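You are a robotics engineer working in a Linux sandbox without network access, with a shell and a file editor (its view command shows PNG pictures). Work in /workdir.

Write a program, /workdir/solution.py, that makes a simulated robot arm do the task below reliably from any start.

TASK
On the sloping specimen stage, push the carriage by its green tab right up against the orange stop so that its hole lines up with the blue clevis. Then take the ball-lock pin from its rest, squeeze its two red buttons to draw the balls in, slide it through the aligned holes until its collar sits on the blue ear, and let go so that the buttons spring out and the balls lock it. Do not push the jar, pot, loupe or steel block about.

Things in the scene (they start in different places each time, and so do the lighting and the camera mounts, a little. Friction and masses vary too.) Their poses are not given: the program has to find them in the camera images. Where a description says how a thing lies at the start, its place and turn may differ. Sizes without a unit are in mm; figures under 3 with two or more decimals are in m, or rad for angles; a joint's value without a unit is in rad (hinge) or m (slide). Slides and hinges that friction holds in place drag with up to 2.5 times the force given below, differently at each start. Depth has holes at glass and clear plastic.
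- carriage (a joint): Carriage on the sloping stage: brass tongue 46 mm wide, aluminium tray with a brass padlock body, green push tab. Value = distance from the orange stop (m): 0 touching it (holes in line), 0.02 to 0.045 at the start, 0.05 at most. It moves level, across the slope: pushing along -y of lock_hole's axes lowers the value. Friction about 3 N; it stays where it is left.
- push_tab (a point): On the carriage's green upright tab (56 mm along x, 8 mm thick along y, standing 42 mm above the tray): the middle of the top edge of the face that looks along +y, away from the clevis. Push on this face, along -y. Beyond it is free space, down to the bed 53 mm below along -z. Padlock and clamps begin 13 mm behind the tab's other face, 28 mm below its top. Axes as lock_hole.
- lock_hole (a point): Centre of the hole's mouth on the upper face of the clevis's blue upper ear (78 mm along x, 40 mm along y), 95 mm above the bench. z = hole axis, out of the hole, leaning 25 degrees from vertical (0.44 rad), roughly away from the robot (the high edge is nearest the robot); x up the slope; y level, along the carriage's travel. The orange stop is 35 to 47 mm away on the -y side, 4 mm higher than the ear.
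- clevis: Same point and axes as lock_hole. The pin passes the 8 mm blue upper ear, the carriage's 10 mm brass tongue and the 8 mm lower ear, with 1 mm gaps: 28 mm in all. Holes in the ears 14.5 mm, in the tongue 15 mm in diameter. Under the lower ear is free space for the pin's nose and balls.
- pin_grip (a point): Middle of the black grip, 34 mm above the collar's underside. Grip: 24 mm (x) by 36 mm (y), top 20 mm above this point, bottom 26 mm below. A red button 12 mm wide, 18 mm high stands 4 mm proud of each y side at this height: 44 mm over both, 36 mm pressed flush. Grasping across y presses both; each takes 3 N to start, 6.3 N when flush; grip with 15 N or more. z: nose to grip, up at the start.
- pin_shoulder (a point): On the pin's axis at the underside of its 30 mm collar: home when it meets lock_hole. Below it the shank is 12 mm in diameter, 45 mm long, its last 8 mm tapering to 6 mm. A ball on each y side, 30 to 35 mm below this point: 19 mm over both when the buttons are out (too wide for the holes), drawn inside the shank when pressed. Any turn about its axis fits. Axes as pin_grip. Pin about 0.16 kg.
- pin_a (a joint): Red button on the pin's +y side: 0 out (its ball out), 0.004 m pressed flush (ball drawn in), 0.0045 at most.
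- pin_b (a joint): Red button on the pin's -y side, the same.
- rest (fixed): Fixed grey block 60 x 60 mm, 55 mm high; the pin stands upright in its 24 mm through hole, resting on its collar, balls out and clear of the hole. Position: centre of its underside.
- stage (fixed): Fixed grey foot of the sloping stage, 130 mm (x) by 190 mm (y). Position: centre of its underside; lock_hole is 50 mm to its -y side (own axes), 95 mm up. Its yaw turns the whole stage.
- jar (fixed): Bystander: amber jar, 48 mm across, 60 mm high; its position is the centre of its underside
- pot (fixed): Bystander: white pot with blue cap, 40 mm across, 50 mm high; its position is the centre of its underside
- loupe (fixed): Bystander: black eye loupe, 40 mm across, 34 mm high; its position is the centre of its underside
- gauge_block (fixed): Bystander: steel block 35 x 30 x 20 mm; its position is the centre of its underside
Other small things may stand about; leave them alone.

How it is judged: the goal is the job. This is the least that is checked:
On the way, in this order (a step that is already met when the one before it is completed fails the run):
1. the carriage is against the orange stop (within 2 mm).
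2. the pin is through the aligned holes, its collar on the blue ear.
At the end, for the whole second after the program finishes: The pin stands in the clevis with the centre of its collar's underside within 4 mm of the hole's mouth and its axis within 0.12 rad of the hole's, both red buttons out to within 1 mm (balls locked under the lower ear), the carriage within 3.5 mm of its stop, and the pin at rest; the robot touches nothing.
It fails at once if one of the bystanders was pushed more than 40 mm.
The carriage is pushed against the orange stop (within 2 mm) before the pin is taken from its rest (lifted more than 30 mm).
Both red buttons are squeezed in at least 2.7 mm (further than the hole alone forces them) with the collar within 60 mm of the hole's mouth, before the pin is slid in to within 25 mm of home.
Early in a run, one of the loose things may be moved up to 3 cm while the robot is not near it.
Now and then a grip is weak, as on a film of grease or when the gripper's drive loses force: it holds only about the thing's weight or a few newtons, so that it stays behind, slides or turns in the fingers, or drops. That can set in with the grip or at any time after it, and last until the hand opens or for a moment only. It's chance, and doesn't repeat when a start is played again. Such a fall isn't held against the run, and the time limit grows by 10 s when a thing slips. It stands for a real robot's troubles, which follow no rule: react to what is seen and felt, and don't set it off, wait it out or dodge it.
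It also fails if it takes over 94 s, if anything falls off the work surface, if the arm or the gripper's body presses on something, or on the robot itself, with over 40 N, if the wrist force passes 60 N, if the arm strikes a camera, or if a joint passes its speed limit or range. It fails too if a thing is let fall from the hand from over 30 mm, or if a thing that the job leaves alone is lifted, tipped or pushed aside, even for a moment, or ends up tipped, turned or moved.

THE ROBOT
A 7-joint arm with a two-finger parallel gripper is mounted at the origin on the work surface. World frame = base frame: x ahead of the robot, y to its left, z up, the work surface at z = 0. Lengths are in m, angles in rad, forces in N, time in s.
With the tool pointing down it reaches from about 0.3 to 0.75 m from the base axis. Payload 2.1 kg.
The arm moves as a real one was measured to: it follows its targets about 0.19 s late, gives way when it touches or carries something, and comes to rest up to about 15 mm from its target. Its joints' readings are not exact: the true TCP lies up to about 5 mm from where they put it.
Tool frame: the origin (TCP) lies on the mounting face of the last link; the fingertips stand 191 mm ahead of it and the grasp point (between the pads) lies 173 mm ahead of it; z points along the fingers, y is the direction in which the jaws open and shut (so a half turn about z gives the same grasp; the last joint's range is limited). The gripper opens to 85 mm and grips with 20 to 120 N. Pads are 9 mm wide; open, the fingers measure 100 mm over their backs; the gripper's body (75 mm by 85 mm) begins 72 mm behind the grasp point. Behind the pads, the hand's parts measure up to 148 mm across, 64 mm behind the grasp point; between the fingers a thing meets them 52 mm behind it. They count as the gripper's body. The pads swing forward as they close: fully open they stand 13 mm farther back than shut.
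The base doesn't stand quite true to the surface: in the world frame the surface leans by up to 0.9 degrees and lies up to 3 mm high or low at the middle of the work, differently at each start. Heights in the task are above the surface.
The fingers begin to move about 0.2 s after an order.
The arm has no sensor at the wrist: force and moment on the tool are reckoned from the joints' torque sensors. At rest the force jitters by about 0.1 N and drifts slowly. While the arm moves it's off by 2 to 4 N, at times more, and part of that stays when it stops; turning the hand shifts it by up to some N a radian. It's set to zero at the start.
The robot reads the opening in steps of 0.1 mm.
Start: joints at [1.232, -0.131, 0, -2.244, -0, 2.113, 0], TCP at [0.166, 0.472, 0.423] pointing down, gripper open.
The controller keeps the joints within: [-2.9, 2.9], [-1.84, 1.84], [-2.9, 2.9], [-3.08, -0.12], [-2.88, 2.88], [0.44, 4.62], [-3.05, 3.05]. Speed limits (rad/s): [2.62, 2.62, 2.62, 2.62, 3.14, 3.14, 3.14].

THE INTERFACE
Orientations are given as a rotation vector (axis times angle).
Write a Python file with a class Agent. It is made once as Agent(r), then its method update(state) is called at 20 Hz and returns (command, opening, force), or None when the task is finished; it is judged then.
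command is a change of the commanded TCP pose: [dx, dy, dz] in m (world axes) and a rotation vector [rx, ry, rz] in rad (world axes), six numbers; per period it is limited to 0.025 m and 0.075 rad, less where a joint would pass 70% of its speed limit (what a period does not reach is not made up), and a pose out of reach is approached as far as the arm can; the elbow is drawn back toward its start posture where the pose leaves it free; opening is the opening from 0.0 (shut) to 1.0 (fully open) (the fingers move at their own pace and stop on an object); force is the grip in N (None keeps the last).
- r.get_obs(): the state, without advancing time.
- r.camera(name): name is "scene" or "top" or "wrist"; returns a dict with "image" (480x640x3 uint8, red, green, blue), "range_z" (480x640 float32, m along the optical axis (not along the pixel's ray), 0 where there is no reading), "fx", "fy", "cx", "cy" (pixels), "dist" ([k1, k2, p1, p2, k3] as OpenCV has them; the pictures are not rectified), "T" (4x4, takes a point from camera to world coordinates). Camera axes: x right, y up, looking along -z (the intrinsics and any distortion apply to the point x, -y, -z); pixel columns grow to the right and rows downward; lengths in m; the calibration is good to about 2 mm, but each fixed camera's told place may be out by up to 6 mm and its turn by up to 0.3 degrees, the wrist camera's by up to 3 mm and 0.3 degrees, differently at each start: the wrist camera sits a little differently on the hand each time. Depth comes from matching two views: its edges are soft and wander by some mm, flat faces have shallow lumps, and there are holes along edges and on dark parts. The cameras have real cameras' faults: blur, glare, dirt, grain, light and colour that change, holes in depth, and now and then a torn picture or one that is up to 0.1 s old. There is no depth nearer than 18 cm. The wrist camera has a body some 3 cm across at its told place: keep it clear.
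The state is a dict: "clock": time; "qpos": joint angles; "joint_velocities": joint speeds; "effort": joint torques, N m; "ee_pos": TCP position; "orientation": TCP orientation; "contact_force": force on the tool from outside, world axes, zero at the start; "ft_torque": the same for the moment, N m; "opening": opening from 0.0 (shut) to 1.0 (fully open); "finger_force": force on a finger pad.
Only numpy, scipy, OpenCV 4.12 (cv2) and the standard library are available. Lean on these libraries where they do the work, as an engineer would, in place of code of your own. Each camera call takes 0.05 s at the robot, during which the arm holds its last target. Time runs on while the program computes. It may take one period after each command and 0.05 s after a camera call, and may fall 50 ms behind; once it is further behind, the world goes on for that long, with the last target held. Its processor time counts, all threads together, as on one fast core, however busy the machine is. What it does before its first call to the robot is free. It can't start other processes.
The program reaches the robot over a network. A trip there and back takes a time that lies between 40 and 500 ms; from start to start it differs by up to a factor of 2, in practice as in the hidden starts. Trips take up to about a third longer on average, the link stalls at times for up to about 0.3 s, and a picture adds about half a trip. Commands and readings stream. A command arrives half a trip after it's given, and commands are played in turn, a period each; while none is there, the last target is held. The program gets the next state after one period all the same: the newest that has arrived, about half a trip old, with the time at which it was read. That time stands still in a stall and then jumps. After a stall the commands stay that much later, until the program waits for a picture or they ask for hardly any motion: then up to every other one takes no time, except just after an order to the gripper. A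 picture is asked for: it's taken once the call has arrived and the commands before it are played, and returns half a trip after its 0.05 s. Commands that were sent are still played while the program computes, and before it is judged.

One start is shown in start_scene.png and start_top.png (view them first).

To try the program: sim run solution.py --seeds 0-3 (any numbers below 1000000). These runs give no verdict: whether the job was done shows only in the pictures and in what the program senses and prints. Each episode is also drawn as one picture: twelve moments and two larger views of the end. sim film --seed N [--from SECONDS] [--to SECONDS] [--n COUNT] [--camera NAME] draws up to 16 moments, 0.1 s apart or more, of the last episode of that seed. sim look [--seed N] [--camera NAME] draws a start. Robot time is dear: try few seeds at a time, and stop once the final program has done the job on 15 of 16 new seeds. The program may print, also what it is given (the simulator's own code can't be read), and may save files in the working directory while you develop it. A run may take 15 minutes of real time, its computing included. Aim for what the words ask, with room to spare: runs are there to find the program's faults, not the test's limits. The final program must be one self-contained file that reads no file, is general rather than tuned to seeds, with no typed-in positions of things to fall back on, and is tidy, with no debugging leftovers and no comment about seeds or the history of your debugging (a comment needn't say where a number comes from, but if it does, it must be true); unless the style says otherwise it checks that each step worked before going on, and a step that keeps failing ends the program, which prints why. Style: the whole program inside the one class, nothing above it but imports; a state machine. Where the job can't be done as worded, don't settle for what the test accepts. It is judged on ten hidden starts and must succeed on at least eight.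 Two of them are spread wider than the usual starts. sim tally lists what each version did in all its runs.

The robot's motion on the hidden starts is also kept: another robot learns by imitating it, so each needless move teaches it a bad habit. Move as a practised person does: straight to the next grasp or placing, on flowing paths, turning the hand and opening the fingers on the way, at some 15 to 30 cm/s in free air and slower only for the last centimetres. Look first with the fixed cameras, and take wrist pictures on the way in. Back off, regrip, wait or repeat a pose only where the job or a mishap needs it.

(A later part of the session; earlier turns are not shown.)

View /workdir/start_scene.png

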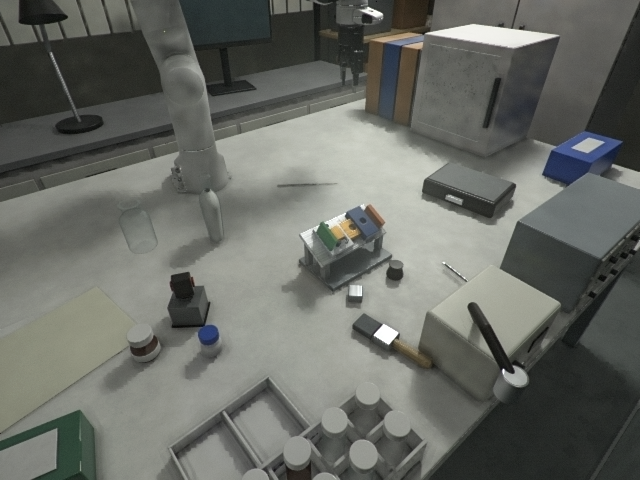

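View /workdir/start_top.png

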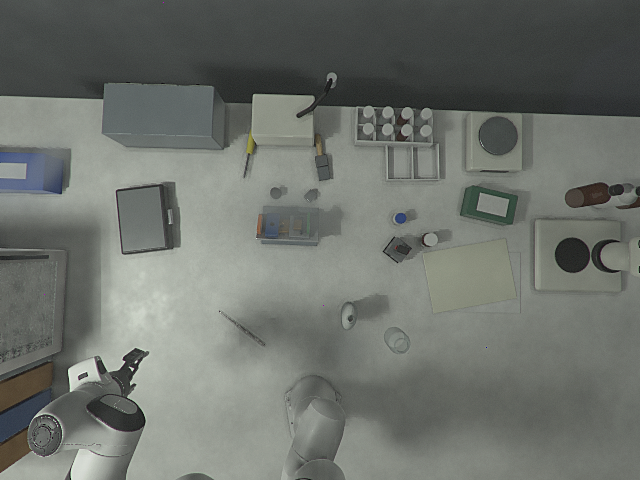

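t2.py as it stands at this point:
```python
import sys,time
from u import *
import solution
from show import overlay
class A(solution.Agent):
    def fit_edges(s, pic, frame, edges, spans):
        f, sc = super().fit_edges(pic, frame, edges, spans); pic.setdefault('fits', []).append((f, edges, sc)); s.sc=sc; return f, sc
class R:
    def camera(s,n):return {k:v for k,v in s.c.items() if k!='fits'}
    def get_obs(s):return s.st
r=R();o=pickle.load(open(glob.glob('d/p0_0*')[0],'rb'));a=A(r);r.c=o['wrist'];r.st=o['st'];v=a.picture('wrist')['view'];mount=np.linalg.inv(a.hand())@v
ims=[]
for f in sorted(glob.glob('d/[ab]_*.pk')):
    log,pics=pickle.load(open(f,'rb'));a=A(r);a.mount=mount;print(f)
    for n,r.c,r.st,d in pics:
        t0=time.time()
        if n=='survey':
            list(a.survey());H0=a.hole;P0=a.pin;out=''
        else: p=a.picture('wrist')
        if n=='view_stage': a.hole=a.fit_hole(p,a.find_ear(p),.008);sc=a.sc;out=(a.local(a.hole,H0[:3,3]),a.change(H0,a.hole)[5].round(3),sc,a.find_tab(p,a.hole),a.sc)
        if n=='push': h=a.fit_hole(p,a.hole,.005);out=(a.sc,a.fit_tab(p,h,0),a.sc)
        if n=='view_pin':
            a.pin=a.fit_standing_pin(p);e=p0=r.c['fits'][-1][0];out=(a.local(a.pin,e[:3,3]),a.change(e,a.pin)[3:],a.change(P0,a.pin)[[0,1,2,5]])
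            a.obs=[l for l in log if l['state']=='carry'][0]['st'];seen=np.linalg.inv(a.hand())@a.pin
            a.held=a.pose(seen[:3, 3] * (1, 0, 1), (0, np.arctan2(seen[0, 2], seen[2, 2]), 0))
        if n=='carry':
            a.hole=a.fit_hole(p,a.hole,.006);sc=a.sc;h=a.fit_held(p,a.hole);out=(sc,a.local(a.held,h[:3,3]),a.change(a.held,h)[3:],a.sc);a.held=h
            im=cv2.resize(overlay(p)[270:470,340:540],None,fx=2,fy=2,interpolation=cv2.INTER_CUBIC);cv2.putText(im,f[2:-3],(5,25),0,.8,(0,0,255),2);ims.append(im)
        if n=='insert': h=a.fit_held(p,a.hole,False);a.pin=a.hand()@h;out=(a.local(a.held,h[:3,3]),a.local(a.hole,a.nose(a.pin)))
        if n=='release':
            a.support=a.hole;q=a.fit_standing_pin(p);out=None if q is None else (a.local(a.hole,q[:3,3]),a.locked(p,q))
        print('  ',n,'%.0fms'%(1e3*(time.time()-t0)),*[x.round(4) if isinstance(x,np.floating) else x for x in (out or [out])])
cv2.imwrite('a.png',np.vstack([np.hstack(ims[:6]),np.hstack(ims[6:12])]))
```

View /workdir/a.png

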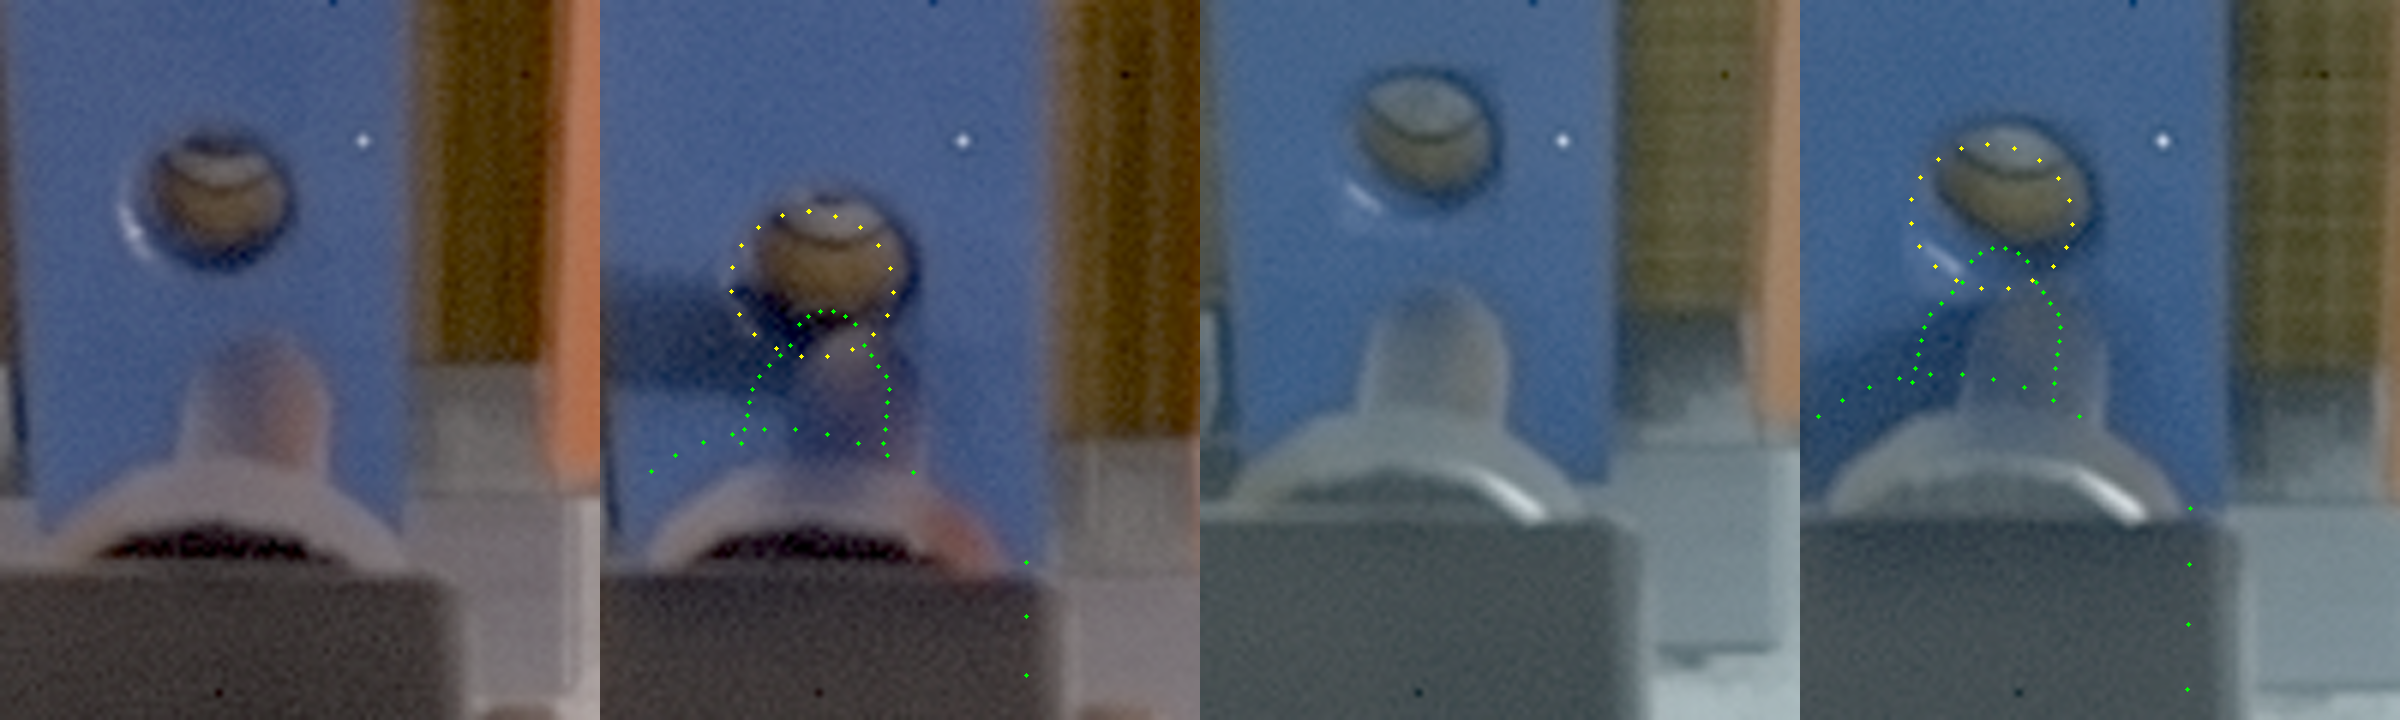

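```bash
cd /workdir; cat > t3.py <<'E'
exec(open('t2.py').read().split("ims=[]")[0])
ims=[]
for f in sorted(glob.glob('d/[ab]_*.pk')):
    if '6318' in f or '7775' in f: continue
    log,pics=pickle.load(open(f,'rb'));a=A(r);a.mount=mount
    n,r.c,r.st,d=pics[-1];p=a.picture('wrist');a.bench=d['bench'];H=a.fit_hole(p,d['hole'],.004)
    P=a.local(H,a.cloud(p,2));P=P[(P[:,2]>.012)&(np.hypot(P[:,0],P[:,1])<.04)]
    top=P[P[:,2]>np.percentile(P[:,2],90)-.003];m,s,an=cv2.minAreaRect(top[:,:2].astype(np.float32))
    g=H@a.pose((*m,np.median(top[:,2])-.02));q,on=a.fit_pin(a.world(H,P),[g])
    print(f,np.array(m)*1e3,np.array(s)*1e3,round(np.median(top[:,2])*1e3,1),a.local(H,q[:3,3])*1e3,a.change(H,q)[3:]@H[:3,:3],len(on),len(P))
    im=np.full((500,400,3),255,np.uint8)
    X,Z=np.meshgrid(np.linspace(-.025,.025,400),np.linspace(.0625,0,500));im[abs(a.pin_distance(np.stack([X,0*X,Z-.034],-1)))<.0001]=(0,0,255)
    for x,y,z in P[abs(P[:,1])<.013]:cv2.circle(im,(int(200+x*8000),int(500-z*8000)),1,(0,0,0),-1)
    ims.append(im)
cv2.imwrite('a.png',np.vstack([np.hstack(ims[:5]),np.hstack(ims[5:10])]))
E
python3 t3.py
```

View /workdir/a.png

```text
d/a_4212.pk [-4.6309 -0.0687] [76.4054 22.661 ] 54.8 [-4.7621 -0.4611 34.8357] [ 0.0286 -0.0916 -0.0856] 290 1214
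d/a_4213.pk [-2.8353 -1.4484] [75.7027 25.6287] 54.3 [-2.1477 -1.7901 34.2303] [ 0.0471 -0.1143  0.0185] 297 1233
d/b_6314.pk [0.4579 0.0128] [26.0532 73.5258] 53.4 [-1.9008 -1.1971 33.5827] [ 0.0138 -0.0033 -0.0943] 261 1090
d/b_6317.pk [-3.5498  8.5127] [24.8921 58.8737] 53.6 [-1.8549 -1.8796 33.662 ] [ 0.0336 -0.0026  0.1344] 329 1030
d/b_6319.pk [0.845  9.2436] [29.3283 62.2344] 53.6 [ 2.6217 -2.4282 33.6887] [ 0.0565  0.0091 -0.0619] 258 1097
d/b_7745.pk [-6.7459  8.3032] [26.2346 58.5339] 54.7 [-4.7289 -1.7431 34.8756] [ 0.0263 -0.1037 -0.0375] 293 1227
d/b_7861.pk [-0.281  1.234] [25.4351 73.5228] 53.5 [-1.3816 -0.1445 33.6206] [ 0.0128 -0.0123 -0.0676] 250 1079
d/b_7864.pk [-0.8149  7.385 ] [26.2783 62.6693] 53.8 [ 0.9301 -4.9053 33.9354] [ 0.0269 -0.0258  0.0488] 273 1149
d/b_9285.pk [-1.089   0.5772] [74.6446 26.0597] 53.9 [-0.8154 -1.9731 33.9647] [0.0469 0.0058 0.0407] 280 1170
d/b_9398.pk [-2.8134  7.8054] [29.013  61.8008] 53.5 [ 0.1724 -1.4634 33.6162] [0.0279 0.0032 0.0081] 273 1164
```

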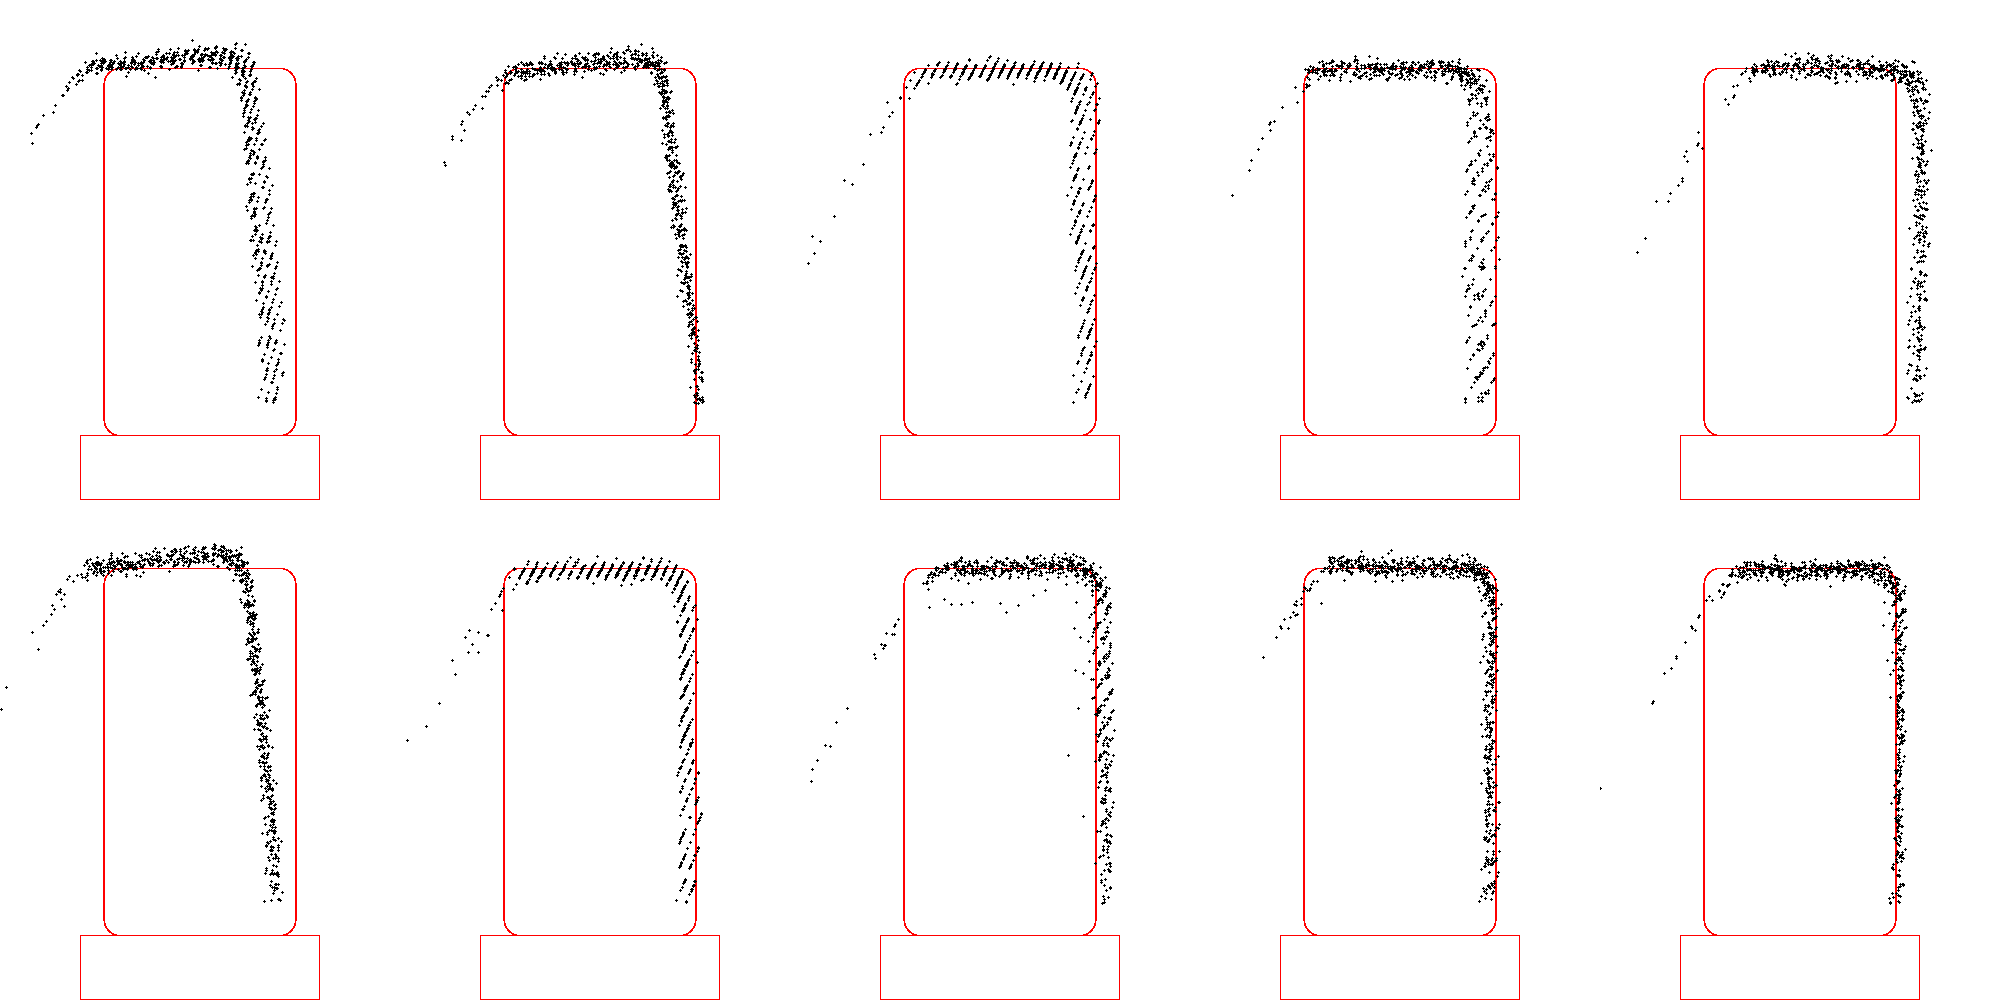

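```bash
cd /workdir; cat > t4.py <<'E'
exec(open('t2.py').read().split("ims=[]")[0])
for f in sorted(glob.glob('d/[ab]_*.pk')):
    if '6318' in f or '7775' in f: continue
    log,pics=pickle.load(open(f,'rb'));H=log[-1]['hole'];print(f)
    i=[k for k,l in enumerate(log) if l['state']=='release'][0];j=[k for k in range(i,len(log)) if log[k]['st']['opening']*85>37][0]
    for l in [log[k] for k in (i-16,i-8,i,j-2,j-1,j,j+1,j+2,j+5)]:
        a.obs=l['st'];h=a.hand();print('  %.2f'%l['st']['clock'],(a.local(H,h[:3,3])*1e3).round(1),(a.change(H@a.pose(rotvec=(0,np.pi+.24,0)),h)[3:]@H[:3,:3]).round(3),(l['st']['contact_force']@H[:3,:3]).round(1),(l['st']['ft_torque']@H[:3,:3]).round(2),'%.1f %.1f'%(l['st']['opening']*85,l['st']['finger_force']))
E
python3 t4.py | head -70; sim film --seed 6 --from 16.3 --to 19.8 --n 12 --camera wrist
```

```text
d/a_4212.pk
  13.72 [ 2.4  1.9 55.1] [-0.001 -0.023 -0.001] [-9.3  6.1  0.3] [ 0.73  1.98 -0.68] 34.0 71.1
  14.12 [ 3.   1.2 38.1] [ 0.004 -0.021  0.003] [-8.   4.7  0.6] [ 0.46  1.74 -0.53] 34.0 71.1
  14.80 [ 2.9  1.  33.1] [ 0.005 -0.021  0.001] [-6.   5.8  8.2] [ 0.71  1.63 -0.6 ] 34.0 71.9
  15.10 [ 2.8  1.  33.2] [ 0.004 -0.02   0.001] [-6.3  5.4  6.2] [ 0.66  1.55 -0.59] 34.0 71.8
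  15.15 [ 2.8  1.  33.2] [ 0.004 -0.02   0.   ] [-7.4  6.5  0.7] [ 0.95  1.61 -0.64] 36.5 6.9
  15.20 [ 2.8  1.4 32.4] [ 0.005 -0.021 -0.   ] [-7.6  5.2  1.4] [ 0.33  1.68 -0.53] 43.7 1.8
  15.25 [ 2.7  1.7 32.2] [ 0.006 -0.021 -0.001] [-7.2  6.7  1.9] [ 0.93  1.61 -0.64] 51.2 0.0
  15.30 [ 2.4  1.9 32.3] [ 0.006 -0.021 -0.001] [-7.7  6.6  2.4] [ 0.94  1.69 -0.65] 58.6 0.0
  15.45 [ 1.2  3.  32.7] [ 0.006 -0.02  -0.004] [-7.6  6.5  1.6] [ 0.96  1.62 -0.64] 65.0 0.0
d/a_4213.pk
  16.64 [ 1.4 -2.3 56.2] [-0.004  0.022 -0.005] [ 2.5 -2.3 -1.6] [-0.23  0.45  0.12] 34.0 70.2
  17.02 [ 0.5 -2.8 39. ] [-0.006  0.021 -0.006] [ 3.4 -0.7 -2.2] [-0.02  0.3  -0.04] 34.0 70.2
  17.74 [ 0.5 -3.3 34.2] [-0.008  0.022 -0.006] [ 4.  -2.2  4.8] [-0.09  0.32  0.08] 34.0 70.8
  18.04 [ 0.4 -3.3 34.3] [-0.008  0.022 -0.005] [ 3.9 -1.6  4.3] [0.12 0.39 0.06] 34.0 70.9
  18.09 [ 0.3 -3.4 34.3] [-0.007  0.022 -0.005] [ 2.7 -1.3  0.2] [0.08 0.44 0.06] 34.6 47.9
  18.14 [ 0.5 -3.7 33.6] [-0.008  0.021 -0.004] [ 2.9 -1.1 -1.5] [-0.01  0.29  0.02] 41.2 3.8
  18.18 [ 0.6 -4.  32.9] [-0.009  0.02  -0.004] [ 3.5 -1.3 -0.3] [-0.04  0.23  0.  ] 47.4 0.0
  18.23 [ 0.7 -4.  32.8] [-0.01   0.02  -0.004] [ 3.8 -0.9  0.1] [-0.01  0.22 -0.01] 54.8 0.0
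  18.39 [ 0.4 -4.2 32.9] [-0.01   0.021 -0.004] [ 3.7 -0.8 -0.2] [-0.02  0.22 -0.01] 65.0 0.0
d/b_6314.pk
  15.67 [ 0.7 -0.4 58.9] [-0.003 -0.048 -0.003] [ 0.4  1.3 -1.4] [-0.08  0.8  -0.11] 34.1 70.1
  16.06 [ 0.8 -0.3 38.1] [ 0.003 -0.046 -0.001] [ 1.4  1.2 -1.1] [-0.19  0.77 -0.15] 34.1 70.1
  16.71 [ 0.8  0.1 33.3] [ 0.006 -0.047 -0.003] [1.9 1.7 6.2] [-0.14  0.57 -0.05] 34.1 70.9
  17.00 [ 0.7  0.1 33.4] [ 0.006 -0.047 -0.003] [1.6 1.8 5.2] [-0.2   0.58 -0.03] 34.1 70.9
  17.06 [ 0.7  0.1 33.2] [ 0.006 -0.047 -0.003] [0.1 1.6 0. ] [-0.2   0.68 -0.03] 36.5 5.8
  17.12 [ 1.1  0.3 31.8] [ 0.007 -0.049 -0.004] [1.1 1.2 0.4] [-0.15  0.43 -0.06] 44.9 0.0
  17.14 [ 1.2  0.4 31.2] [ 0.008 -0.05  -0.004] [ 1.2  1.6 -0.2] [-0.16  0.47 -0.06] 48.7 0.0
  17.19 [ 1.5  0.4 30.6] [ 0.009 -0.051 -0.003] [ 1.4  1.9 -0.5] [-0.15  0.42 -0.06] 56.1 0.0
  17.35 [ 1.1  0.6 30.7] [ 0.009 -0.05  -0.004] [ 1.7  1.5 -0.4] [-0.16  0.43 -0.08] 65.0 0.0
d/b_6317.pk
  15.38 [-1.6 -2.5 53.8] [ 0.001 -0.047  0.001] [-1.3  2.5 -1.6] [ 0.1   0.48 -0.12] 34.0 70.4
  15.78 [-1.6 -2.5 36.7] [-0.    -0.047  0.001] [-2.9  2.5 -1.6] [ 0.11  0.59 -0.1 ] 34.0 70.4
  16.65 [-1.3 -2.6 33.5] [-0.004 -0.049  0.001] [-0.9  2.9  4.1] [ 0.19  0.57 -0.13] 34.0 70.8
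  16.90 [-1.4 -2.7 33.5] [-0.004 -0.049  0.001] [-1.   3.2  4.2] [ 0.25  0.59 -0.15] 34.0 70.8
  16.95 [-1.3 -2.6 33.5] [-0.004 -0.049  0.001] [-0.7  3.   4.2] [ 0.25  0.6  -0.15] 34.0 70.8
  17.00 [-1.3 -2.7 33.2] [-0.004 -0.049  0.001] [-1.8  2.8 -0.7] [ 0.13  0.55 -0.13] 37.5 5.4
  17.06 [-1.  -2.9 32.1] [-0.005 -0.051  0.002] [-1.2  2.4 -0.3] [-0.01  0.37 -0.09] 46.1 0.0
  17.10 [-1.  -2.9 31.8] [-0.005 -0.052  0.002] [-1.6  3.   0.2] [ 0.18  0.44 -0.12] 52.4 0.0
  17.25 [-1.2 -3.5 31.9] [-0.005 -0.051  0.003] [-1.5  2.4  0.4] [ 0.11  0.44 -0.09] 65.0 0.0
d/b_6319.pk
  16.51 [ 0.3 -0.2 50.7] [-0.002  0.002 -0.001] [-0.2 -6.6  0.5] [-1.18  0.33  0.  ] 34.1 70.5
  16.90 [ 0.7 -0.6 35.8] [0.004 0.003 0.002] [-0.7 -6.8 -0.2] [-1.37  0.39  0.07] 34.1 70.5
  17.57 [ 0.4 -0.5 34.3] [ 0.003  0.001 -0.004] [ 1.6 -6.4  7.7] [-1.14  0.26 -0.01] 34.1 71.1
  17.82 [ 0.3 -0.6 34.4] [ 0.003  0.001 -0.005] [ 1.6 -6.6  6.7] [-1.2   0.22  0.01] 34.1 71.2
  17.86 [ 0.3 -0.6 34.5] [ 0.003  0.001 -0.005] [ 1.6 -6.6  5.8] [-1.22  0.19  0.  ] 34.1 71.2
  17.93 [ 0.3 -0.5 34.2] [ 0.004  0.001 -0.006] [-0.5 -6.6  0.3] [-1.16  0.41  0.  ] 39.0 4.8
  17.98 [ 0.3 -0.1 33.6] [ 0.005  0.001 -0.006] [ 0.4 -5.7  0.6] [-0.87  0.21 -0.05] 46.3 0.0
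  18.02 [ 0.1  0.1 33.5] [ 0.005  0.001 -0.007] [-0.  -6.1  1.7] [-1.    0.33 -0.02] 53.8 0.0
  18.18 [-1.   1.1 33.9] [ 0.005  0.002 -0.009] [-0.2 -5.7  1.4] [-0.96  0.31 -0.03] 65.0 0.0
d/b_7745.pk
  15.23 [ 1.4 -2.1 63.3] [ 0.    -0.017 -0.003] [-3.2  5.4  1. ] [1.18 0.79 0.65] 34.0 70.2
  15.64 [ 1.9 -2.2 39.8] [ 0.006 -0.019  0.   ] [-2.3  4.2 -0.8] [0.74 0.69 0.59] 34.0 70.3
  16.51 [ 2.1 -1.5 33.6] [ 0.009 -0.022 -0.   ] [-2.8  3.9  4.3] [0.6  1.07 0.73] 34.0 70.7
  16.76 [ 2.1 -1.5 33.6] [ 0.009 -0.022 -0.   ] [-2.7  3.8  4.7] [0.54 1.04 0.74] 34.0 70.7
  16.81 [ 2.1 -1.5 33.5] [ 0.009 -0.022 -0.   ] [-2.8  3.6  4.4] [0.54 1.02 0.73] 34.0 70.7
  16.86 [ 2.1 -1.5 33.4] [ 0.009 -0.022 -0.   ] [-2.8  4.2 -0.3] [0.76 0.78 0.69] 37.5 5.4
  16.91 [ 2.3 -1.3 32.8] [ 0.01  -0.024 -0.   ] [-3.   3.8  0.4] [0.66 0.75 0.74] 44.8 0.0
  16.96 [ 2.3 -1.3 32.6] [ 0.01  -0.024 -0.   ] [-2.5  3.9  0.6] [0.7 0.7 0.7] 52.2 0.0
  17.05 [ 2.3 -1.1 32.6] [ 0.01  -0.024 -0.001] [-2.7  4.   1. ] [0.72 0.78 0.75] 64.6 0.0
d/b_7861.pk
  15.83 [-0.7 -2.5 58. ] [ 0.004 -0.027  0.   ] [ 0.4 -6.5  0.4] [-0.24  0.14 -0.39] 34.0 70.4
  16.23 [ 0.2 -1.9 37.4] [ 0.005 -0.026 -0.001] [ 0.8 -5.8 -0.9] [-0.28  0.22 -0.3 ] 34.0 70.4
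  16.98 [ 0.5 -1.8 33.5] [ 0.007 -0.027 -0.002] [ 2.  -6.7  5. ] [-0.3   0.26 -0.34] 34.0 70.8
  17.27 [ 0.5 -1.8 33.5] [ 0.007 -0.027 -0.002] [ 2.1 -7.   5.4] [-0.34  0.27 -0.33] 34.0 70.8
  17.32 [ 0.5 -1.8 33.5] [ 0.007 -0.027 -0.002] [ 2.1 -6.8  5.2] [-0.35  0.25 -0.32] 34.0 70.8
  17.38 [ 0.6 -1.7 33.1] [ 0.007 -0.027 -0.003] [ 0.3 -6.4 -0.4] [-0.24  0.45 -0.35] 38.7 4.8
  17.43 [ 0.7 -1.4 32.3] [ 0.008 -0.029 -0.003] [ 0.9 -6.3  0.6] [-0.19  0.27 -0.38] 47.4 0.0
  17.48 [ 0.6 -1.1 32.1] [ 0.008 -0.029 -0.004] [ 1.2 -6.5  1. ] [-0.18  0.25 -0.37] 54.8 0.0
  17.60 [ 0.5 -0.5 32.3] [ 0.008 -0.029 -0.005] [ 1.2 -6.7  0.5] [-0.18  0.28 -0.38] 65.0 0.0
picture: /workdir/pics/part_0_6.png
Exception ignored on flushing sys.stdout:
BrokenPipeError: [Errno 32] Broken pipe
```

View /workdir/pics/part_0_6.png

```bash
cd /workdir; sim film --seed 6 --from 16.6 --to 19.8 --n 16 --camera scene; sim film --seed 5 --from 18.5 --to 21.6 --n 6 --camera scene
```

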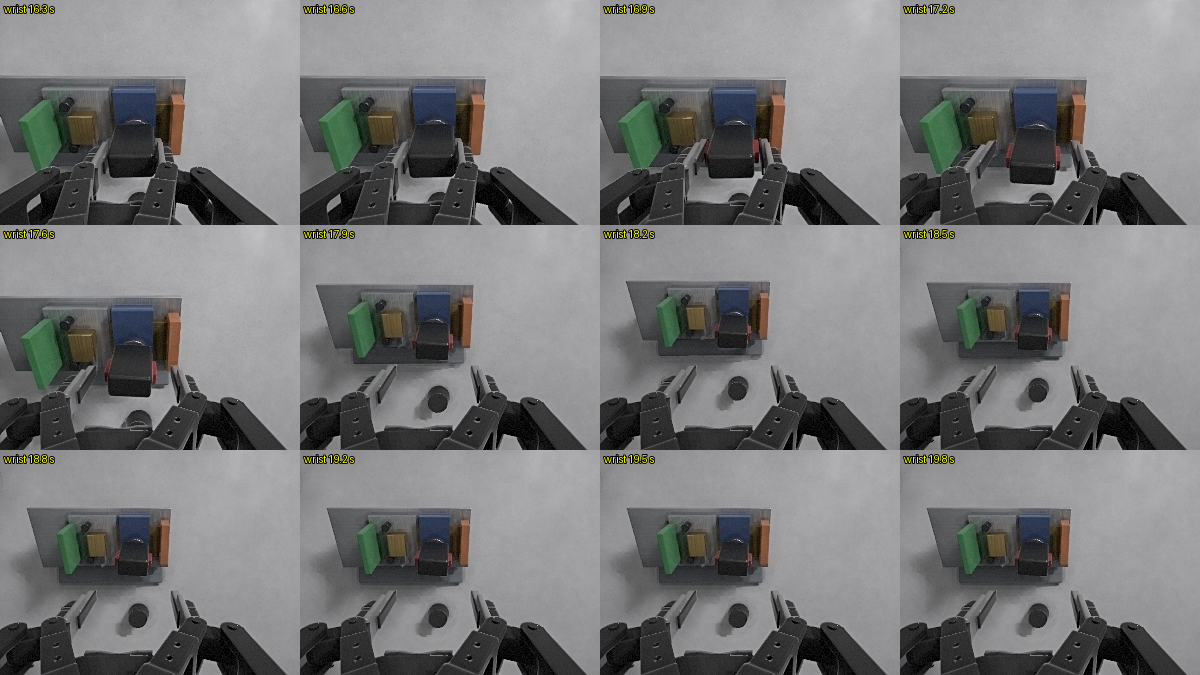

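```text
picture: /workdir/pics/part_1_6.png
picture: /workdir/pics/part_2_5.png
```

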